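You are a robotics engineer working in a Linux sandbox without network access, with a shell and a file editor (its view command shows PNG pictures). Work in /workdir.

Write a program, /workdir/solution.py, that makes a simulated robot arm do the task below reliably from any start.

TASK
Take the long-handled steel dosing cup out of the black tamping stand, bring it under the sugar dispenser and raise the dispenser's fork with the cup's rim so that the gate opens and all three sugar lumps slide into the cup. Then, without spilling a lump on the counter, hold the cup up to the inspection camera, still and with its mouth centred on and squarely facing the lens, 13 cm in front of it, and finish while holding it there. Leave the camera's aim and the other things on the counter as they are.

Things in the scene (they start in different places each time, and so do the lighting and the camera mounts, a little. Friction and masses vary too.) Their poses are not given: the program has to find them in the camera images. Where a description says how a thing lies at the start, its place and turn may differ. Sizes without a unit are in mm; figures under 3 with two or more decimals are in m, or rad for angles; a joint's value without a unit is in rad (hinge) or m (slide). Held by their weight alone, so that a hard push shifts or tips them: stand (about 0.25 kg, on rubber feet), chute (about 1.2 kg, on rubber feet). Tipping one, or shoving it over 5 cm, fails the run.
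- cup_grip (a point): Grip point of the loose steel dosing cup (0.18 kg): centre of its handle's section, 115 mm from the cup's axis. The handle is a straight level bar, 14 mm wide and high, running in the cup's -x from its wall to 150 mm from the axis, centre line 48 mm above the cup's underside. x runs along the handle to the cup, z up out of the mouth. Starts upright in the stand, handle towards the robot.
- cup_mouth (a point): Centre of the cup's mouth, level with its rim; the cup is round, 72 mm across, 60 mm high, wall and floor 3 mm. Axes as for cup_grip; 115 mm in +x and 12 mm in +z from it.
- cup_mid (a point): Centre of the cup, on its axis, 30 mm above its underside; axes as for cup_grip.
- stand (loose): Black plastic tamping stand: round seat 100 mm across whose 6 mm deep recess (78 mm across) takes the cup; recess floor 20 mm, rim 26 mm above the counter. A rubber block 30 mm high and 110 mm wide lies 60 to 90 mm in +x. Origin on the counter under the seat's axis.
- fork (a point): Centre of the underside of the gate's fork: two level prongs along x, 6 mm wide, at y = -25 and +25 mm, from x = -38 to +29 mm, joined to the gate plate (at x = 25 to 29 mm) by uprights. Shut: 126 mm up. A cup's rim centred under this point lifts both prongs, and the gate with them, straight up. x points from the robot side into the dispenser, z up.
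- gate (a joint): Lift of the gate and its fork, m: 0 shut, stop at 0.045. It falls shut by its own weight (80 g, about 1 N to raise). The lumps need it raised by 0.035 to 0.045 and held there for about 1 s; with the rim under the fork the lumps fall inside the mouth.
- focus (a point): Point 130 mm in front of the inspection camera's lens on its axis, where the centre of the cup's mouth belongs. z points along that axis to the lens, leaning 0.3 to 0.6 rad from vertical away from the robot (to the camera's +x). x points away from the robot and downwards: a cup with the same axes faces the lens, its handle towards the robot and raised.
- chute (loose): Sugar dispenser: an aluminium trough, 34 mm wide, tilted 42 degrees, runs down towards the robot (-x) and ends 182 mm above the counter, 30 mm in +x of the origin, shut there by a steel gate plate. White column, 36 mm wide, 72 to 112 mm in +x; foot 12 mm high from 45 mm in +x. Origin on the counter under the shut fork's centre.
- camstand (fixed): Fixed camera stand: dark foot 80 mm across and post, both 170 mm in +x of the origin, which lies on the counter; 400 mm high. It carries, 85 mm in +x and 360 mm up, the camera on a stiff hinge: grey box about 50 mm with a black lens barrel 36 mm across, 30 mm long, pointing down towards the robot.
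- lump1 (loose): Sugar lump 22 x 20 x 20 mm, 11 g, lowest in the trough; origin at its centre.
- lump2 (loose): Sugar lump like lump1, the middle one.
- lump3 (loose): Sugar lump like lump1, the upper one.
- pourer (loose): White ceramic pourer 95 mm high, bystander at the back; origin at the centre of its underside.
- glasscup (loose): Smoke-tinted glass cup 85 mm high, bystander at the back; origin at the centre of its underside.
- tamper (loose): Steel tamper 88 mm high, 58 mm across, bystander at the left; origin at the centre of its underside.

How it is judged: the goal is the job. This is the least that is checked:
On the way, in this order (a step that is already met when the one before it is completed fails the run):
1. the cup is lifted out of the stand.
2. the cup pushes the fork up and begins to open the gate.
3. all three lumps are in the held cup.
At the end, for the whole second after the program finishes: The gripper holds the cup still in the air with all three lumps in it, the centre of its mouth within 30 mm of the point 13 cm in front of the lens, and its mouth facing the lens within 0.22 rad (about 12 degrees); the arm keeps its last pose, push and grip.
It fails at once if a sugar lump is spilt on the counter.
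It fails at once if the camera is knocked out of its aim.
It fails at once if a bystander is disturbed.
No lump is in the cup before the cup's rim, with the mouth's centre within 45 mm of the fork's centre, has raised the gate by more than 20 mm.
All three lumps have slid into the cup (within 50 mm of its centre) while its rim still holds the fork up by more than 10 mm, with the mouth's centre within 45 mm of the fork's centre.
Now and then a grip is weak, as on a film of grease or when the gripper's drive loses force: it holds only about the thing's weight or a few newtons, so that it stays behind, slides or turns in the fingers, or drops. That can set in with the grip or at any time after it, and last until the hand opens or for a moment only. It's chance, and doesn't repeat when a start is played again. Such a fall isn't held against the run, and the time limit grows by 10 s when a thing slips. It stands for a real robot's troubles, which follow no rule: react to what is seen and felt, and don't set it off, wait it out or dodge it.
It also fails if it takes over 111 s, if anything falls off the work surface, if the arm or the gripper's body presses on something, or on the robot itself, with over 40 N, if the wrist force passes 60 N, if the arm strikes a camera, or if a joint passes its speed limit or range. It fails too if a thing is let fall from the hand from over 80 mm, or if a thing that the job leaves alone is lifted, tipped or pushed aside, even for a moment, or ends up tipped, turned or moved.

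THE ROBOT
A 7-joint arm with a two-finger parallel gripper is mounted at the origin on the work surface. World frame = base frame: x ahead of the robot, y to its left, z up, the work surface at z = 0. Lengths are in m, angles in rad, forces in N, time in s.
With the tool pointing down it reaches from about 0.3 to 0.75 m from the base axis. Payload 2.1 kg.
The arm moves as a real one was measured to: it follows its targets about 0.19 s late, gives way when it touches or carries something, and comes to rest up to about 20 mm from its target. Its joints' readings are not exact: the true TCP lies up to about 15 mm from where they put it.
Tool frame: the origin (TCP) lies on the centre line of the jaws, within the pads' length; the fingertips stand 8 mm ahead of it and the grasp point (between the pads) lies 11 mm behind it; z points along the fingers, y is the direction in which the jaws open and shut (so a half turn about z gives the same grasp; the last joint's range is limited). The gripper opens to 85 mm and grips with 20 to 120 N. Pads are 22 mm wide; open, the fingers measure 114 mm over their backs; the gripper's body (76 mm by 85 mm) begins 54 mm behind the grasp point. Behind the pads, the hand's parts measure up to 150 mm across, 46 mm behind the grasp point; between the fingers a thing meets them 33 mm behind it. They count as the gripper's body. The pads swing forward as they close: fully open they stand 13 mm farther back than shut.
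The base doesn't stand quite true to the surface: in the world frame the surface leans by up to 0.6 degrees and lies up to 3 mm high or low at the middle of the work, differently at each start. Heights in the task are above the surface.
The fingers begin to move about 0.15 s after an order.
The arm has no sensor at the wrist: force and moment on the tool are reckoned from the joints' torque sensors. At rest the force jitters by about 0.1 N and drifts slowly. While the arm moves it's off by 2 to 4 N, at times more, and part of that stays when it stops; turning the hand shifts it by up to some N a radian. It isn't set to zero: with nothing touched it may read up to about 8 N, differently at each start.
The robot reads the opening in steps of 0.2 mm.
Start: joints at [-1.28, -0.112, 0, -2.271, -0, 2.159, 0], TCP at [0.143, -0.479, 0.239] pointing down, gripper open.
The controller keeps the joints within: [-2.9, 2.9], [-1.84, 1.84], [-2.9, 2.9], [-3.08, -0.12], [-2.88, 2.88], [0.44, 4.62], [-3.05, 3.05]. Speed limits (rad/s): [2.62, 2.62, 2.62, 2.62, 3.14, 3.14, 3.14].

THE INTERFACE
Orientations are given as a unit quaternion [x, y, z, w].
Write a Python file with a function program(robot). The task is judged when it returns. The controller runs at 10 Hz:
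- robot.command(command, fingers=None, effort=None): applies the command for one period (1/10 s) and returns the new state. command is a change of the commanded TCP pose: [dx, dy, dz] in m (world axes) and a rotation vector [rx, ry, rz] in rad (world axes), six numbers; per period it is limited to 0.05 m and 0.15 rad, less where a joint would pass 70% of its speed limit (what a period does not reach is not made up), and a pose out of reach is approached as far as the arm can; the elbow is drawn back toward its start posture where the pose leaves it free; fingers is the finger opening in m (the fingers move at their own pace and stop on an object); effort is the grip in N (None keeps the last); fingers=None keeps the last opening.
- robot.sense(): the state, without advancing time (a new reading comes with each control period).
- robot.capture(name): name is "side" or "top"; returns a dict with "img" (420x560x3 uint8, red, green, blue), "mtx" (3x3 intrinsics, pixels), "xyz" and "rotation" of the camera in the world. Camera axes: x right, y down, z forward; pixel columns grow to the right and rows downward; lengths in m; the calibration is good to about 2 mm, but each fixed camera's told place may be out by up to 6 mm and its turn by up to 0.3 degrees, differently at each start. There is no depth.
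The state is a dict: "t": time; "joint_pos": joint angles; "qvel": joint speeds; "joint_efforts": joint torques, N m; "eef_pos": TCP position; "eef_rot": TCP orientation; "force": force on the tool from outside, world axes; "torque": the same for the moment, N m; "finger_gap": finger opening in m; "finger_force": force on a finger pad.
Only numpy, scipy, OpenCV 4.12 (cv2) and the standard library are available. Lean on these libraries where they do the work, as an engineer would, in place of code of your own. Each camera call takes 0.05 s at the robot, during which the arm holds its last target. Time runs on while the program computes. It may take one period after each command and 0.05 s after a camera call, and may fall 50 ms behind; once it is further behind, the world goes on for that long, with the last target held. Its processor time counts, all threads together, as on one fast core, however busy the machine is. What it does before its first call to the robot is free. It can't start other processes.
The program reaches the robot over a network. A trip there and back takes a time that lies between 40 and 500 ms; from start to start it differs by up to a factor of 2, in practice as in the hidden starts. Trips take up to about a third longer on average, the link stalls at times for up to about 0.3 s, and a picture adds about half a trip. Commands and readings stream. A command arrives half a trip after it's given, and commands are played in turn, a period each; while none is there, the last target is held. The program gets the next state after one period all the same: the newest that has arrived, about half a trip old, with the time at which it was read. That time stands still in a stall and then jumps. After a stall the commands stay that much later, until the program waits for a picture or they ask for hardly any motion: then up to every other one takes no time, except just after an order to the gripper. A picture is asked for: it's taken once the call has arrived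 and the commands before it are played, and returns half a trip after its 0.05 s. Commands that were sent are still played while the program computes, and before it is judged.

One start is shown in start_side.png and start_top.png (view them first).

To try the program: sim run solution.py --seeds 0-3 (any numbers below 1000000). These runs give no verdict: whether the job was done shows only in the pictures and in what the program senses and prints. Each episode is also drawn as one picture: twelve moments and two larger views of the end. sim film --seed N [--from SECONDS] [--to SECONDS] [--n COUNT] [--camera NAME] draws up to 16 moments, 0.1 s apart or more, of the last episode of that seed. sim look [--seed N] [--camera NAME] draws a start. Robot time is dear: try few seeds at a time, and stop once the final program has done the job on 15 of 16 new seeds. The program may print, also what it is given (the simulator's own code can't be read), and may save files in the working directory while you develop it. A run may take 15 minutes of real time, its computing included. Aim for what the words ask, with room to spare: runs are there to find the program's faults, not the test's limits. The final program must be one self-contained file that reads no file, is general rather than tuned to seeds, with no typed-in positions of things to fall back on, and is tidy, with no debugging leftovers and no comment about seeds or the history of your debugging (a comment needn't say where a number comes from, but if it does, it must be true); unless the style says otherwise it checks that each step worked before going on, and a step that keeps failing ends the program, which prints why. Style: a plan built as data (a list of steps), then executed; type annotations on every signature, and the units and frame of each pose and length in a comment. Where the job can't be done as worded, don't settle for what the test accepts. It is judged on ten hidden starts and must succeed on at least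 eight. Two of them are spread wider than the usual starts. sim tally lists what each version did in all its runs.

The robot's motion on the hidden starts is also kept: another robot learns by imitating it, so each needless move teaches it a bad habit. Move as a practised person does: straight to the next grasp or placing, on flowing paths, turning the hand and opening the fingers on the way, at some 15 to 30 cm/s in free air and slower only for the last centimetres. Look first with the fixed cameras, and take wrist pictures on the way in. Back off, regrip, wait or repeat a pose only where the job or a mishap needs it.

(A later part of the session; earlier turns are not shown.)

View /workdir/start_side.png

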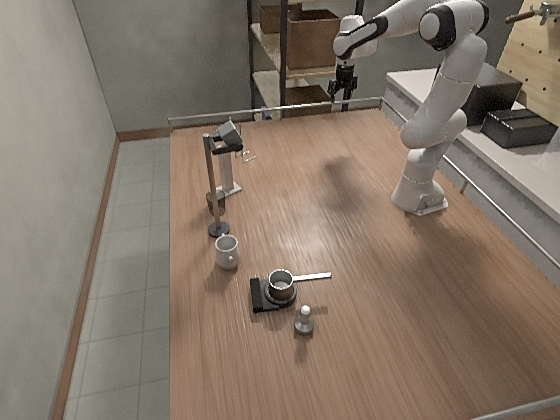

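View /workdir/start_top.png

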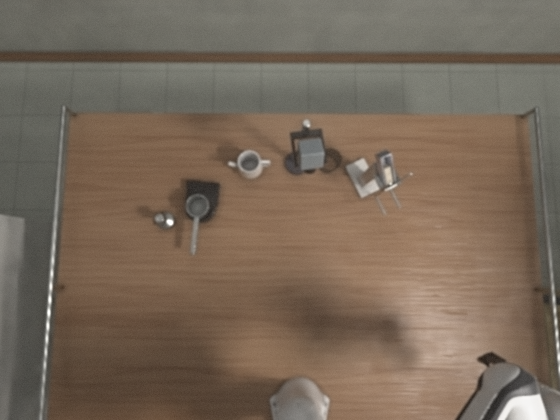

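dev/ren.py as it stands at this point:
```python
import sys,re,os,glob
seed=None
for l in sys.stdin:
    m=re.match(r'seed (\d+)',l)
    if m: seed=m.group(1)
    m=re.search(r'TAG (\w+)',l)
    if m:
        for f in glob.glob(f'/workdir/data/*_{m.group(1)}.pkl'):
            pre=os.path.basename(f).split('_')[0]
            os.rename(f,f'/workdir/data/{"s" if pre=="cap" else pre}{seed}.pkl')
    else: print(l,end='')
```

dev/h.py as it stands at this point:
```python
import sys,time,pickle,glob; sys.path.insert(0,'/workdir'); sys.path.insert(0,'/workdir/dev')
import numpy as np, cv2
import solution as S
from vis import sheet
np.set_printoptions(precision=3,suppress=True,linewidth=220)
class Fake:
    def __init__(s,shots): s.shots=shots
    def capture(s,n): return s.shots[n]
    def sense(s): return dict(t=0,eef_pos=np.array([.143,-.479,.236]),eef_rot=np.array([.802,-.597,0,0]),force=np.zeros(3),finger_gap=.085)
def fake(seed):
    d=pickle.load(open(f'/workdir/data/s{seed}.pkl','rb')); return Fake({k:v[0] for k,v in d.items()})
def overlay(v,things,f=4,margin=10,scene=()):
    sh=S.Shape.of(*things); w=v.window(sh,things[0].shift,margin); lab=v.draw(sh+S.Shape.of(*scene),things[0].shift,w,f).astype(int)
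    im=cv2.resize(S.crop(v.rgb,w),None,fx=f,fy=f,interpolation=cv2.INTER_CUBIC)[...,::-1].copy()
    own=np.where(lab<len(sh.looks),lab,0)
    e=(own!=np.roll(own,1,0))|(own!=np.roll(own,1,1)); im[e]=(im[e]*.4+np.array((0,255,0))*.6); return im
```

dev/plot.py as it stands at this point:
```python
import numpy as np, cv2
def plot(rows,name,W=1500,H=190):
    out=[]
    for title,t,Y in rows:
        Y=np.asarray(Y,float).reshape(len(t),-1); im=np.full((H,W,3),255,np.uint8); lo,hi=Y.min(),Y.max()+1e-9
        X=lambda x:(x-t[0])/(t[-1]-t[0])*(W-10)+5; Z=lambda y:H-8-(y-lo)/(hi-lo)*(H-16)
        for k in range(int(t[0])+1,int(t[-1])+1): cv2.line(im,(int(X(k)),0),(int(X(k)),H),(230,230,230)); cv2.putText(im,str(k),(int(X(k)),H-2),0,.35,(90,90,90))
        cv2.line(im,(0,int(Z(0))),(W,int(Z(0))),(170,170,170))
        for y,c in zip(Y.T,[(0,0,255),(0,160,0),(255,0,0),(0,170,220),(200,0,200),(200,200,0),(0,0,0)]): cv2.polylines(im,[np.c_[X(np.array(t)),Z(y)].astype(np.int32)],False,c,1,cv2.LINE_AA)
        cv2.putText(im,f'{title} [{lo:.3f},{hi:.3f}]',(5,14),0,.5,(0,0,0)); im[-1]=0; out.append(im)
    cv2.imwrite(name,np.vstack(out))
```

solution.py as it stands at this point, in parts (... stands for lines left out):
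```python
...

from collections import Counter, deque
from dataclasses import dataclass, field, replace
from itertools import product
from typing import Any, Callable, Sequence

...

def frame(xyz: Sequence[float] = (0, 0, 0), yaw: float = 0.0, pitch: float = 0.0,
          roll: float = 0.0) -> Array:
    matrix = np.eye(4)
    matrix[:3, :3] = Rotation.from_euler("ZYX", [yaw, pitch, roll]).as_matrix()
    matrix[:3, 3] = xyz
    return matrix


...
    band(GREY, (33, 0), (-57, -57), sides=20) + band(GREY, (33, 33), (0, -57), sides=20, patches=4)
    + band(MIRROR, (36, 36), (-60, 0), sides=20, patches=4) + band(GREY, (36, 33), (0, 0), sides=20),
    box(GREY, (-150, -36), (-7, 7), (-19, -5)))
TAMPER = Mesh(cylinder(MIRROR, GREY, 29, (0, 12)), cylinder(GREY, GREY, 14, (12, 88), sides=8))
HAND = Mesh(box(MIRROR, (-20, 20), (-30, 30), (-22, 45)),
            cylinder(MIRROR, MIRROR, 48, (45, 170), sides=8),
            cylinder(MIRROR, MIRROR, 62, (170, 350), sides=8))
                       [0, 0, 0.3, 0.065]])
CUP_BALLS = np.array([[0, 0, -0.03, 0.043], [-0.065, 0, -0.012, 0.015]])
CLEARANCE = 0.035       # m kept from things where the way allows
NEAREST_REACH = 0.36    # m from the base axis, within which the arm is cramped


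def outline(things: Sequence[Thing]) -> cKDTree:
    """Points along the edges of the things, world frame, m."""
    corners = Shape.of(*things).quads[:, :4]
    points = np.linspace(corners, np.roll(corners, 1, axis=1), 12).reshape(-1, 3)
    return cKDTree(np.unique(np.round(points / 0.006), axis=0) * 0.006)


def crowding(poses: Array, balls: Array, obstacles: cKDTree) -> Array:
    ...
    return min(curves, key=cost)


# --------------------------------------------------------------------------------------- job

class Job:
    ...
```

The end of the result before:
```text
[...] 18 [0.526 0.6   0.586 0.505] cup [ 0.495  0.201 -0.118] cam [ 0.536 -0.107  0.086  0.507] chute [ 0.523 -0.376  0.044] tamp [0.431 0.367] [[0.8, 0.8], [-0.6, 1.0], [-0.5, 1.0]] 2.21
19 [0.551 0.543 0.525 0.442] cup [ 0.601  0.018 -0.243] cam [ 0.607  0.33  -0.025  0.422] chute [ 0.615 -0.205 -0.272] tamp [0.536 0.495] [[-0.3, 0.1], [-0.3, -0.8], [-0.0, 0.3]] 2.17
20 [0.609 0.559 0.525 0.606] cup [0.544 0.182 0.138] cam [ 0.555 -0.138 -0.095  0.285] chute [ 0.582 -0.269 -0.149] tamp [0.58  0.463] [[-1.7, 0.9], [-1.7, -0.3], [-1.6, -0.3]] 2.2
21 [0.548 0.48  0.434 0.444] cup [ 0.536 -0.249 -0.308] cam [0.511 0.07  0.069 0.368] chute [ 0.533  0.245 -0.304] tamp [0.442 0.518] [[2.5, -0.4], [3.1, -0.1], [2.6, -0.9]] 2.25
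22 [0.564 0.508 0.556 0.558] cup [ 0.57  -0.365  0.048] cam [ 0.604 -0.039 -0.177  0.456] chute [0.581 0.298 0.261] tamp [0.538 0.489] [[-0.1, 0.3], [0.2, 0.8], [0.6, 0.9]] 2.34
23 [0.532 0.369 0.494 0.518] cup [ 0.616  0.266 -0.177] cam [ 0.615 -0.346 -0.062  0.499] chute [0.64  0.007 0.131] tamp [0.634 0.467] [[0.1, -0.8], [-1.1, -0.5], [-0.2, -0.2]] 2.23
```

```bash
cd /workdir; python3 - <<'E'
s=open('solution.py').read()
s=s[:s.index('# --------------------------------------------------------------------------------------- job')]
s=s.replace('''TAMPER = Mesh(cylinder(MIRROR, GREY, 29, (0, 12)), cylinder(GREY, GREY, 14, (12, 88), sides=8))
''','')
s=s.replace('''    matrix = np.eye(4)
    matrix[:3, :3] = Rotation.from_euler("ZYX", [yaw, pitch, roll]).as_matrix()
''','''    matrix = np.eye(4)
    matrix[:3, :3] = reduce(np.matmul, (cv2.Rodrigues(np.array(turn, float))[0] for turn in
                                        ((0, 0, yaw), (0, pitch, 0), (roll, 0, 0))))
''').replace("from itertools import product","from functools import reduce\nfrom itertools import product")
s=s.replace('''def outline(things: Sequence[Thing]) -> cKDTree:
    """Points along the edges of the things, world frame, m."""
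    corners = Shape.of(*things).quads[:, :4]
    points = np.linspace(corners, np.roll(corners, 1, axis=1), 12).reshape(-1, 3)
    return cKDTree(np.unique(np.round(points / 0.006), axis=0) * 0.006)
''','''def obstacle_points(things: Sequence[Thing], top: View) -> cKDTree:
    """Points on the things' edges and on whatever else the picture shows ahead of the robot."""
    corners = Shape.of(*things).quads[:, :4]
    points = list(np.linspace(corners, np.roll(corners, 1, axis=1), 12).reshape(-1, 3))
    blobs = cv2.morphologyEx((top.evidence[..., :AROUND].max(2) > 0.3).astype(np.uint8),
                             cv2.MORPH_OPEN, np.ones((5, 5), np.uint8))
    for pixel in 3 * np.argwhere(blobs[::3, ::3])[:, ::-1]:
        x, y, _ = top.locate(pixel, BYSTANDER_HEIGHT / 2)
        if x > 0.3:
            points += [(x, y, z) for z in np.linspace(0, BYSTANDER_HEIGHT, 4)]
    return cKDTree(np.unique(np.round(np.array(points) / 0.006), axis=0) * 0.006)
''').replace("NEAREST_REACH = 0.36 ","BYSTANDER_HEIGHT = 0.095    # m\nNEAREST_REACH = 0.36 ")
s+='''# ------------------------------------------------------------------------------ finding things

GOOD_MATCH = 0.3


def cup_in_stand(xy: Array, yaw: float) -> list[Thing]:
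    return [Thing(STAND, np.r_[xy, 0, yaw, 0, 0]), Thing(CUP, np.r_[xy, SEATED, yaw, 0, 0])]


def cup_on_counter(xy: Array, yaw: float) -> list[Thing]:
    return [Thing(CUP, np.r_[xy, CUP_HEIGHT, yaw, 0, 0])]


def camera_stand(xy: Array, yaw: float) -> list[Thing]:
    return [Thing(CAMSTAND, np.r_[xy, 0, yaw, 0.45, 0])]


def dispenser(xy: Array, yaw: float) -> list[Thing]:
    return [Thing(CHUTE, np.r_[xy, 0, yaw, 0, 0])]


def strike_out(view: View, things: Sequence[Thing]) -> None:
    """Keep the pixels of things that have been found out of later searches."""
    whole = np.array([[0, 0], view.rgb.shape[1::-1]])
    view.evidence[grown(view.draw(Shape.of(*things), np.zeros(2), whole) > 0, 2)] = 0


def find_stations(top: View, side: View) -> list[Thing]:
    """The stand, the cup in it, the camstand and the chute."""
    things: list[Thing] = []
    for guesses in (cup_in_stand, camera_stand, dispenser):
        score, found = search(top, guesses, np.linspace(-0.8, 0.8, 13), things)
        if score < GOOD_MATCH:
            raise Mishap(f"no {guesses.__name__.replace('_', ' ')} is in sight")
        for thing in found:
            tilt = 0.2 * (thing.mesh is CAMSTAND)
            rest = [other for other in things + found if other is not thing]
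            things.append(refine(thing, [top], (0.02, 0.02, 0, 0.3, tilt, 0, 0, 0),
                                 (2, 1.5, 1.2), rest))
        strike_out(top, things)
    _, shift = match(side, Shape.of(*things), np.zeros(2), 7)
    things = [replace(thing, shift=shift.astype(float)) for thing in things]
    for index, thing in list(enumerate(things))[1:]:
        tilt = 0.2 * (thing.mesh is CAMSTAND)
        things[index] = refine(thing, [top, side], (0.01, 0.01, 0, 0.2, tilt, 0, 1, 1),
                               (1.3, 1, 0.8), things[:index] + things[index + 1:])
    return things


def find_held_cup(views: Sequence[View], hand: Array, in_hand: Array, shift: Array,
                  scene: Sequence[Thing]) -> tuple[float, Thing]:
    """Match score and place of the cup, which may have swung down about the jaws' axis."""
    cover = Thing(HAND, hand)
    known = Shape.of(cover, *scene)
    candidates = []
    for swing in (0, 0.15, 0.3, 0.45, 0.6, 0.8, 1.0, 1.2, 1.45):
        cup = Thing(CUP, pose_of(frame_of(hand) @ frame(pitch=swing) @ in_hand), shift)
        scores, offsets = zip(*(match(view, Shape.of(cup), shift, 6, known) for view in views))
        candidates.append((max(scores), sum(scores) + 0.06 * (swing == 0), np.array(scores), offsets, cup))
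    LOG('cands', [np.round(c[2], 2).tolist() for c in candidates])
    score, _, scores, offsets, cup = max(candidates, key=lambda candidate: candidate[1])
    spread = np.array([0.010, 0.010, 0.005])
    rows, sides = [np.diag(1 / spread)], [np.zeros(3)]
    for view, trust, offset in zip(views, scores > GOOD_MATCH / 2, offsets):
        mouth = cup.pose[:3]
        rows.append(trust * (view.project(mouth + 0.001 * np.eye(3)) - view.project(mouth)).T / 0.001)
        sides.append(offset)
    step = np.linalg.lstsq(np.vstack(rows), np.concatenate(sides), rcond=None)[0]
    cup = cup.moved(np.r_[step, np.zeros(5)])
    return score, refine(cup, views, (*spread, 0.05, 0.05, 0, 0, 0), (1.5, 1.1, 0.8, 0.8),
                         scene, [cover])


def trough_colours(top: View, chute: Thing) -> Array:
    """Tone and warmth where the three lumps lie at the start, and on the bare trough above."""
    spots = np.array([[[along + dx, dy, 20 * (along < 90)] for dx, dy in product((-4, 0, 4), repeat=2)]
                      for along in (32, 51, 72, 112)], float)     # trough frame, mm
    pixels = top.project(transform(frame_of(chute.pose), transform(TROUGH_MM, spots) / 1000))
    return cv2.remap(top.colour, pixels.astype(np.float32), None, cv2.INTER_LINEAR).mean(1)


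def LOG(*a):
    print(*a)


# --------------------------------------------------------------------------------------- job

class Job:
    """What is known of the scene, and the steps that act on it."""

    stand: Thing
    cup: Thing              # as last seen
    camstand: Thing
    chute: Thing
    obstacles: cKDTree
    full_trough: Array      # trough_colours at the start

    def __init__(self, robot: Any) -> None:
        self.arm = Arm(robot)
        self.in_hand = np.eye(4)    # the cup's frame in the hand's, as the joints read that
        self.lean = 0.0             # the cup's pitch in the hand when it was taken, rad
        self.filled = False

    @property
    def scene(self) -> list[Thing]:
        return [self.stand, self.camstand, self.chute]

    @property
    def balls(self) -> Array:
        cup = np.c_[transform(self.in_hand, CUP_BALLS[:, :3]), CUP_BALLS[:, 3]]
        return np.vstack([HAND_BALLS, cup]) if self.arm.holding else HAND_BALLS

    def hand_for(self, cup: Array) -> Array:
        """The hand's pose that puts the held cup at a pose."""
        return pose_of(frame_of(cup) @ np.linalg.inv(self.in_hand))

    def cup_at(self, hand: Array) -> Array:
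        """The held cup's pose for a pose of the hand."""
        return pose_of(frame_of(hand) @ self.in_hand)

    def measure_cup(self, near: Thing, *cameras: str) -> None:
        """See how the cup lies in the hand, in the same terms as the thing that it is near."""
        views = self.arm.look(*cameras)
        hand = self.arm.pose
        score, cup = find_held_cup(views, hand, self.in_hand, near.shift, self.scene)
        LOG('measure', cameras, round(score, 2), 'delta', np.round(cup.pose - self.cup_at(hand), 4), 'cup', np.round(cup.pose, 4))
        if score < GOOD_MATCH:
            return
        self.cup = cup
        self.in_hand = np.linalg.inv(frame_of(hand)) @ frame_of(cup.pose)
        if abs(pose_of(self.in_hand)[4] - self.lean) > SLIP_ANGLE:
            raise Slip("the cup has turned in the fingers")

    def survey(self) -> None:
        top, side = self.arm.look("top", "side")
        self.stand, self.cup, self.camstand, self.chute = find_stations(top, side)
        self.obstacles = obstacle_points(self.scene, top)
        self.full_trough = trough_colours(top, self.chute)
        LOG('cup', self.cup.pose, 'cam', self.camstand.pose, 'chute', self.chute.pose, self.full_trough.round(0).tolist())

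    def grasp(self) -> None:
        """Take the handle from above, the hand leaning back where the arm has room for that."""
        cup = frame_of(self.cup.pose)
        room = transform(cup, np.array(GRIP))[:2] @ cup[:2, 0] - NEAREST_REACH
        self.lean = float(np.clip(1.8 * room, 0, 0.3))
        self.in_hand = np.linalg.inv(frame(GRIP, pitch=-self.lean))
        hand = self.hand_for(self.cup.pose)
        above = raised(hand, 0.04)
        heights = max(self.arm.goal[2], above[2]), above[2] + 0.05
        self.arm.move((route(self.arm.goal, above, heights, self.balls, self.obstacles), FAST),
                      (hand, 1.5 * SLOW), fingers=OPENING)
        self.arm.step(hand, fingers=0.0, effort=FIRM)
        gaps = deque([np.inf], maxlen=2)
        for _ in range(25):
            self.arm.step(hand, yielding=True)
            gaps.append(self.arm.state["finger_gap"])
            if gaps[1] < HANDLE_GAP[1] and gaps[0] - gaps[1] < 0.0005:
                break
        if not self.arm.has_handle:
            raise Slip("the fingers did not close on the handle")
        self.arm.holding = True
        grasped = np.r_[hand[:2], self.arm.pose[2], hand[3:]]
        LOG('grasp', self.arm.pose - hand, gaps[1])
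        self.in_hand = np.linalg.inv(frame_of(grasped)) @ cup

    def lift(self) -> None:
        self.arm.move((raised(self.arm.goal, SEATED + 0.04 - self.cup.pose[2]), 0.12))
        self.measure_cup(self.cup, "side")

    def carry(self) -> None:
        """Bring the cup under the fork, its handle turned aside if the hand needs the room."""
        if self.filled:
            return
        turns = np.linspace(-0.5, 0.5, 11)
        hands = np.array([self.hand_for(raised(self.chute.pose, CARRIED) + [0, 0, 0, turn, 0, 0])
                          for turn in turns])
        end = hands[np.argmin(crowding(hands, HAND_BALLS, self.obstacles) + 0.001 * turns ** 2)]
        path = route(self.arm.goal, end, (end[2], end[2]), self.balls, self.obstacles)
        self.arm.move((path[:-2], FAST), (path[-2:], 2 * SLOW))
        self.measure_cup(self.chute, "top", "side")

    def fill(self) -> None:
        """Centre the rim under the fork, raise the gate and hold it until the trough is empty."""
        if self.filled:
            return
        rim = np.r_[self.chute.pose[:2], FORK_SHUT, self.cup.pose[3], 0, 0]
        self.arm.move((self.hand_for(raised(rim, -0.003)), SLOW),
                      (self.hand_for(raised(rim, GATE_LIFT)), SLOW))
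        self.arm.wait(1.2)
        LOG('fill err', self.arm.pose - self.arm.goal)
        top, = self.arm.look("top")
        LOG('trough', trough_colours(top, self.chute).round(0).tolist())
        self.measure_cup(self.chute, "top", "side")
        self.filled = True

    def present(self) -> None:
        """Let the gate down and bring the mouth to the point in front of the lens."""
        focus = pose_of(self.camstand.parts()[1][1] @ frame((0, 0, -FOCUS_RANGE)))
        start = raised(self.arm.goal, min(0.0, CARRIED + 0.004 - self.cup_at(self.arm.goal)[2]))
        end = self.hand_for(focus)
        path = route(start, end, (start[2], (start[2] + end[2]) / 2), self.balls, self.obstacles)
        self.arm.move((start, 2 * SLOW), (path[:-2], FAST), (path[-2:], 2 * SLOW))
        self.arm.settle(0.004, 1.0)
        self.measure_cup(self.camstand, "side", "top")
        LOG('final', self.cup.pose - focus)


def program(robot: Any) -> None:
    job = Job(robot)
    for step in (job.survey, job.grasp, job.lift, job.carry, job.fill, job.present):
        step()
        LOG(step.__name__, 'done', job.arm.state['t'])
'''
open('solution.py','w').write(s)
E
cat > dev/tail.py <<'E'

# ---- dev wrapper
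import pickle as _pk, uuid as _uuid, traceback as _tb
np.set_printoptions(precision=4,suppress=True,linewidth=200)
_program=program
class _Rec:
    def __init__(s,r): s.r=r; s.log=[]; s.shots=[]; s.meas=[]; s.job=None
    def sense(s): return s.r.sense()
    def command(s,c,fingers=None,effort=None):
        st=s.r.command(c,fingers,effort); a=s.job.arm
        s.log.append((np.array(c),fingers,effort,st,a.goal.copy(),a.droop.copy())); return st
    def capture(s,n):
        c=s.r.capture(n); s.shots.append((n,c,s.r.sense(),len(s.log))); return c
def program(robot):
    rec=_Rec(robot); init=Job.__init__; fh=find_held_cup
    def i2(self,r): init(self,r); rec.job=self
    Job.__init__=i2
    def f2(views,hand,in_hand,shift,scene):
        out=fh(views,hand,in_hand,shift,scene)
        rec.meas.append((len(rec.shots),len(views),hand,in_hand,shift,[(t.pose,t.shift) for t in scene],out[0],out[1].pose)); return out
    globals()['find_held_cup']=f2
    try: _program(rec)
    except Exception: print(_tb.format_exc()[-900:])
    tag=_uuid.uuid4().hex[:8]; print('TAG',tag)
    _pk.dump(dict(log=rec.log,shots=rec.shots,meas=rec.meas),open(f'/workdir/data/run_{tag}.pkl','wb'))
E
cat > dev/go.sh <<'E'
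cd /workdir; cat solution.py dev/tail.py $2 > dev/wrapped.py; sim run dev/wrapped.py --seeds $1 | python3 dev/ren.py
E
bash dev/go.sh 4-5
```

```text
seed 4: ran (23.07 s, 2.06 s of it while the program computed)
  peaks (forces smoothed over 0.04 s; joint_speed as a share of its limit): {'wrist_N': 4.58, 'joint_speed': 0.55}
  printed:
    cup [ 0.615   0.2667  0.08   -0.0194  0.      0.    ] cam [ 0.6071 -0.3276  0.     -0.0205  0.4385  0.    ] chute [ 0.6004 -0.0277  0.      0.2436  0.      0.    ] [[149.0, 22.0], [213.0, 30.0], [218.0, 30.0], [152.0, 9.0]]
    survey done 1.0083
    grasp [-0.0003  0.0002 -0.0036 -0.0183  0.0013  0.0001] 0.012672
    grasp done 7.65
    cands [[0.18000000715255737], [0.23000000417232513], [0.2199999988079071], [0.11999999731779099], [-0.019999999552965164], [-0.5299999713897705], [-0.5699999928474426], [-0.4300000071525574], [-0.7200000286102295]]
    measure ('side',) 0.18 delta [0.006  0.0054 0.0014 0.0063 0.0106 0.    ] cup [ 0.6281  0.2782  0.1203 -0.0086 -0.0015  0.0232]
    lift done 9.1417
    cands [[0.5600000023841858, -0.23000000417232513], [0.5600000023841858, -0.20000000298023224], [0.5600000023841858, -0.1899999976158142], [0.5299999713897705, -0.15000000596046448], [0.5400000214576721, -0.1899999976158142], [0.550000011920929, -0.33000001311302185], [0.36000001430511475, -0.5], [-0.18000000715255737, -0.6299999952316284], [-0.14000000059604645, -0.6600000262260437]]
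    measure ('top', 'side') 0.56 delta [-0.0024  0.0055 -0.0042 -0.0139  0.0061  0.    ] cup [ 0.5889 -0.0271  0.109   0.2253 -0.0004 -0.0187]
    carry done 12.2917
    fill err [ 0.0041 -0.0002 -0.0069  0.0062  0.0015  0.0034]
    trough [[92.0, 3.0], [92.0, 4.0], [147.0, 4.0], [142.0, 7.0]]
    cands [[0.5199999809265137, -0.23000000417232513], [0.5099999904632568, -0.25999999046325684], [0.5099999904632568, -0.28999999165534973], [0.5, -0.3499999940395355], [0.4300000071525574, -0.4300000071525574], [0.36000001430511475, -0.5600000023841858], [0.019999999552965164, -0.5799999833106995], [-0.3100000023841858, -0.6700000166893005], [-0.3100000023841858, -0.6600000262260437]]
    measure ('top', 'side') 0.52 delta [ 0.0093  0.0028 -0.0044  0.0084  0.0947  0.    ] cup [ 0.6123 -0.0248  0.1614  0.2359  0.0933  0.0029]
    fill done 16.9667
    cands [[-0.3199999928474426, 0.12999999523162842], [-0.2800000011920929, 0.14000000059604645], [-0.28999999165534973, 0.17000000178813934], [-0.3100000023841858, 0.07999999821186066], [-0.3799999952316284, 0.11999999731779099], [-0.5400000214576721, 0.12999999523162842], [-0.6899999976158142, -0.3199999928474426], [-0.6100000143051147, -0.8299999833106995], [-0.5, -0.07999999821186066]]
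    measure ('side', 'top') 0.17 delta [-0.002   0.0022 -0.0135  0.01    0.1437 -0.0018] cup [ 0.6231 -0.3254  0.2018 -0.0075  0.5785 -0.0009]
    final [-0.0118  0.3031 -0.0537  0.2564 -0.3451  0.0029]
    present done 21.4917
seed 5: ran (21.58 s, 2.01 s of it while the program computed)
  peaks (forces smoothed over 0.04 s; joint_speed as a share of its limit): {'wrist_N': 3.1, 'joint_speed': 0.4}
  printed:
    cup [ 0.5713 -0.3302  0.08   -0.1529  0.      0.    ] cam [ 0.5741 -0.0727  0.     -0.1052  0.2593  0.    ] chute [ 0.6255  0.2476  0.     -0.1551  0.      0.    ] [[169.0, 21.0], [160.0, 24.0], [188.0, 26.0], [103.0, 4.0]]
    survey done 0.8333
    grasp [-0.0026  0.0014  0.0012 -0.0043  0.002   0.008 ] 0.012077999999999998
    grasp done 5.7417
    cands [[0.18000000715255737], [0.20999999344348907], [0.12999999523162842], [0.009999999776482582], [-0.2800000011920929], [-0.27000001072883606], [-0.33000001311302185], [-0.3100000023841858], [-0.5799999833106995]]
    measure ('side',) 0.18 delta [ 0.0026  0.0028 -0.0047 -0.0487 -0.0408  0.    ] cup [ 0.5796 -0.3313  0.1069 -0.1947 -0.0563 -0.0124]
    lift done 7.1333
    cands [[0.5199999809265137, 0.4300000071525574], [0.5099999904632568, 0.4000000059604645], [0.5, 0.3799999952316284], [0.4399999976158142, 0.3700000047683716], [0.41999998688697815, 0.14000000059604645], [0.33000001311302185, -0.38999998569488525], [-0.03999999910593033, -0.6899999976158142], [0.019999999552965164, -0.7400000095367432], [-0.23000000417232513, -0.6800000071525574]]
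    measure ('top', 'side') 0.52 delta [ 0.0045 -0.0071 -0.0066 -0.0025 -0.0398  0.    ] cup [ 0.6247  0.2431  0.1025 -0.1453 -0.0391  0.0091]
    carry done 10.9667
    fill err [ 0.0034  0.0006 -0.0054 -0.0026 -0.002  -0.0052]
    trough [[59.0, -1.0], [60.0, -4.0], [86.0, -4.0], [107.0, 1.0]]
    cands [[0.5699999928474426, 0.4300000071525574], [0.550000011920929, 0.4300000071525574], [0.5600000023841858, 0.3400000035762787], [0.550000011920929, 0.3499999940395355], [0.49000000953674316, 0.20000000298023224], [0.27000001072883606, -0.23000000417232513], [0.20999999344348907, -0.6299999952316284], [0.36000001430511475, -0.7900000214576721], [0.12999999523162842, -0.7799999713897705]]
    measure ('top', 'side') 0.57 delta [-0.0006  0.0005 -0.0036 -0.0484 -0.0007  0.    ] cup [ 0.6276  0.2487  0.1626 -0.1967 -0.0033 -0.0037]
    fill done 15.525
    cands [[0.2199999988079071, 0.46000000834465027], [0.2800000011920929, 0.47999998927116394], [0.25, 0.41999998688697815], [0.14000000059604645, 0.27000001072883606], [-0.10000000149011612, 0.029999999329447746], [-0.550000011920929, -0.28999999165534973], [-0.7799999713897705, -0.5799999833106995], [-0.7200000286102295, -0.9399999976158142], [-0.6499999761581421, -0.6399999856948853]]
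    measure ('side', 'top') 0.48 delta [ 0.0012 -0.0013 -0.0154  0.0442  0.1655 -0.0078] cup [ 0.6166 -0.0791  0.1926 -0.0624  0.4198 -0.0085]
    Traceback (most recent call last):
      File "/workdir/dev/wrapped.py", line 789, in program
        try: _program(rec)
             ~~~~~~~~^^^^^
      File "/workdir/dev/wrapped.py", line 766, in program
        step()
        ~~~~^^
      File "/workdir/dev/wrapped.py", line 759, in present
        self.measure_cup(self.camstand, "side", "top")
        ~~~~~~~~~~~~~~~~^^^^^^^^^^^^^^^^^^^^^^^^^^^^^^
      File "/workdir/dev/wrapped.py", line 687, in measure_cup
        raise Slip("the cup has turned in the fingers")
    program.Slip: the cup has turned in the fingers
    
seed 4 drawn, picture: /workdir/pics/film_28_4.png
seed 5 drawn, picture: /workdir/pics/film_28_5.png
2 run
```

View /workdir/pics/film_28_4.png

```bash
cd /workdir; cat >> dev/h.py <<'E'
def load_run(s):
    return pickle.load(open(f'/workdir/data/run{s}.pkl','rb'))
def meas(R,k):
    n,nv,hand,in_hand,shift,scene,score,cup=R['meas'][k]
    views=[S.View(Fake({nm:c}),nm) for nm,c,_,_ in R['shots'][n-nv:n]]
    scene=[S.Thing(m,p,sh) for m,(p,sh) in zip((S.STAND,S.CAMSTAND,S.CHUTE),scene)]
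    return views,hand,in_hand,shift,scene,cup
def around(v,cup,shift,f=5,w=84,h=70,draw=True,scene=()):
    c=v.project(S.transform(S.frame_of(cup),np.array([-.045,0,-.02])),shift).astype(int); win=np.array([c-[w//2,h//2],c+[w//2,h//2]])
    im=cv2.resize(S.crop(v.rgb,win),None,fx=f,fy=f,interpolation=cv2.INTER_CUBIC)[...,::-1].copy()
    if draw:
        sh=S.Shape.of(S.Thing(S.CUP,cup,shift)); lab=v.draw(sh+S.Shape.of(*scene),shift,win,f).astype(int); own=np.where(lab<len(sh.looks),lab,0)
        e=(own!=np.roll(own,1,0))|(own!=np.roll(own,1,1)); im[e]=(im[e]*.5+np.array((0,255,0))*.5)
    return im
E
cat > dev/t6.py <<'E'
from h import *
ims=[]
for s in sys.argv[1:]:
    R=load_run(s)
    for k in range(len(R['meas'])):
        views,hand,in_hand,shift,scene,cup=meas(R,k)
        for v in views: ims+=[around(v,cup,shift,draw=False,f=4),around(v,cup,shift,f=4)]
    while len(ims)%4: ims.append(ims[0]*0)
sheet(ims,4,'/tmp/a.png')
E
python3 dev/t6.py 4 5
cat > dev/t7.py <<'E'
from h import *
from plot import plot
rows=[]
for s in sys.argv[1:]:
    L=load_run(s)['log']; St={k:np.array([x[3][k] for x in L]) for k in L[0][3]}; t=St['t']
    from scipy.spatial.transform import Rotation as Rot
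    P=np.array([S.pose_of(np.r_[np.c_[Rot.from_quat(q).as_matrix(),p],[[0,0,0,1]]]@np.linalg.inv(S.TOOL)) for p,q in zip(St['eef_pos'],St['eef_rot'])])
    G=np.array([x[4] for x in L]); D=np.array([x[5] for x in L])
    v=np.r_[0,np.linalg.norm(np.diff(P[:,:3],axis=0),axis=1)/np.maximum(np.diff(t),.05)]
    rows+=[(f'{s} pos',t,P[:,:3]),('speed',t,v),('err',t,np.clip(P-G,-.02,.02)[:,:3]),('droop',t,D*S.LEVER),('F',t,St['force']-St['force'][0]),('finger',t,np.c_[St['finger_gap']*1000,St['finger_force']])]
plot(rows,'/tmp/b.png',H=130 if len(sys.argv)>2 else 200)
E
python3 dev/t7.py 4 5
```

View /tmp/a.png

View /tmp/b.png

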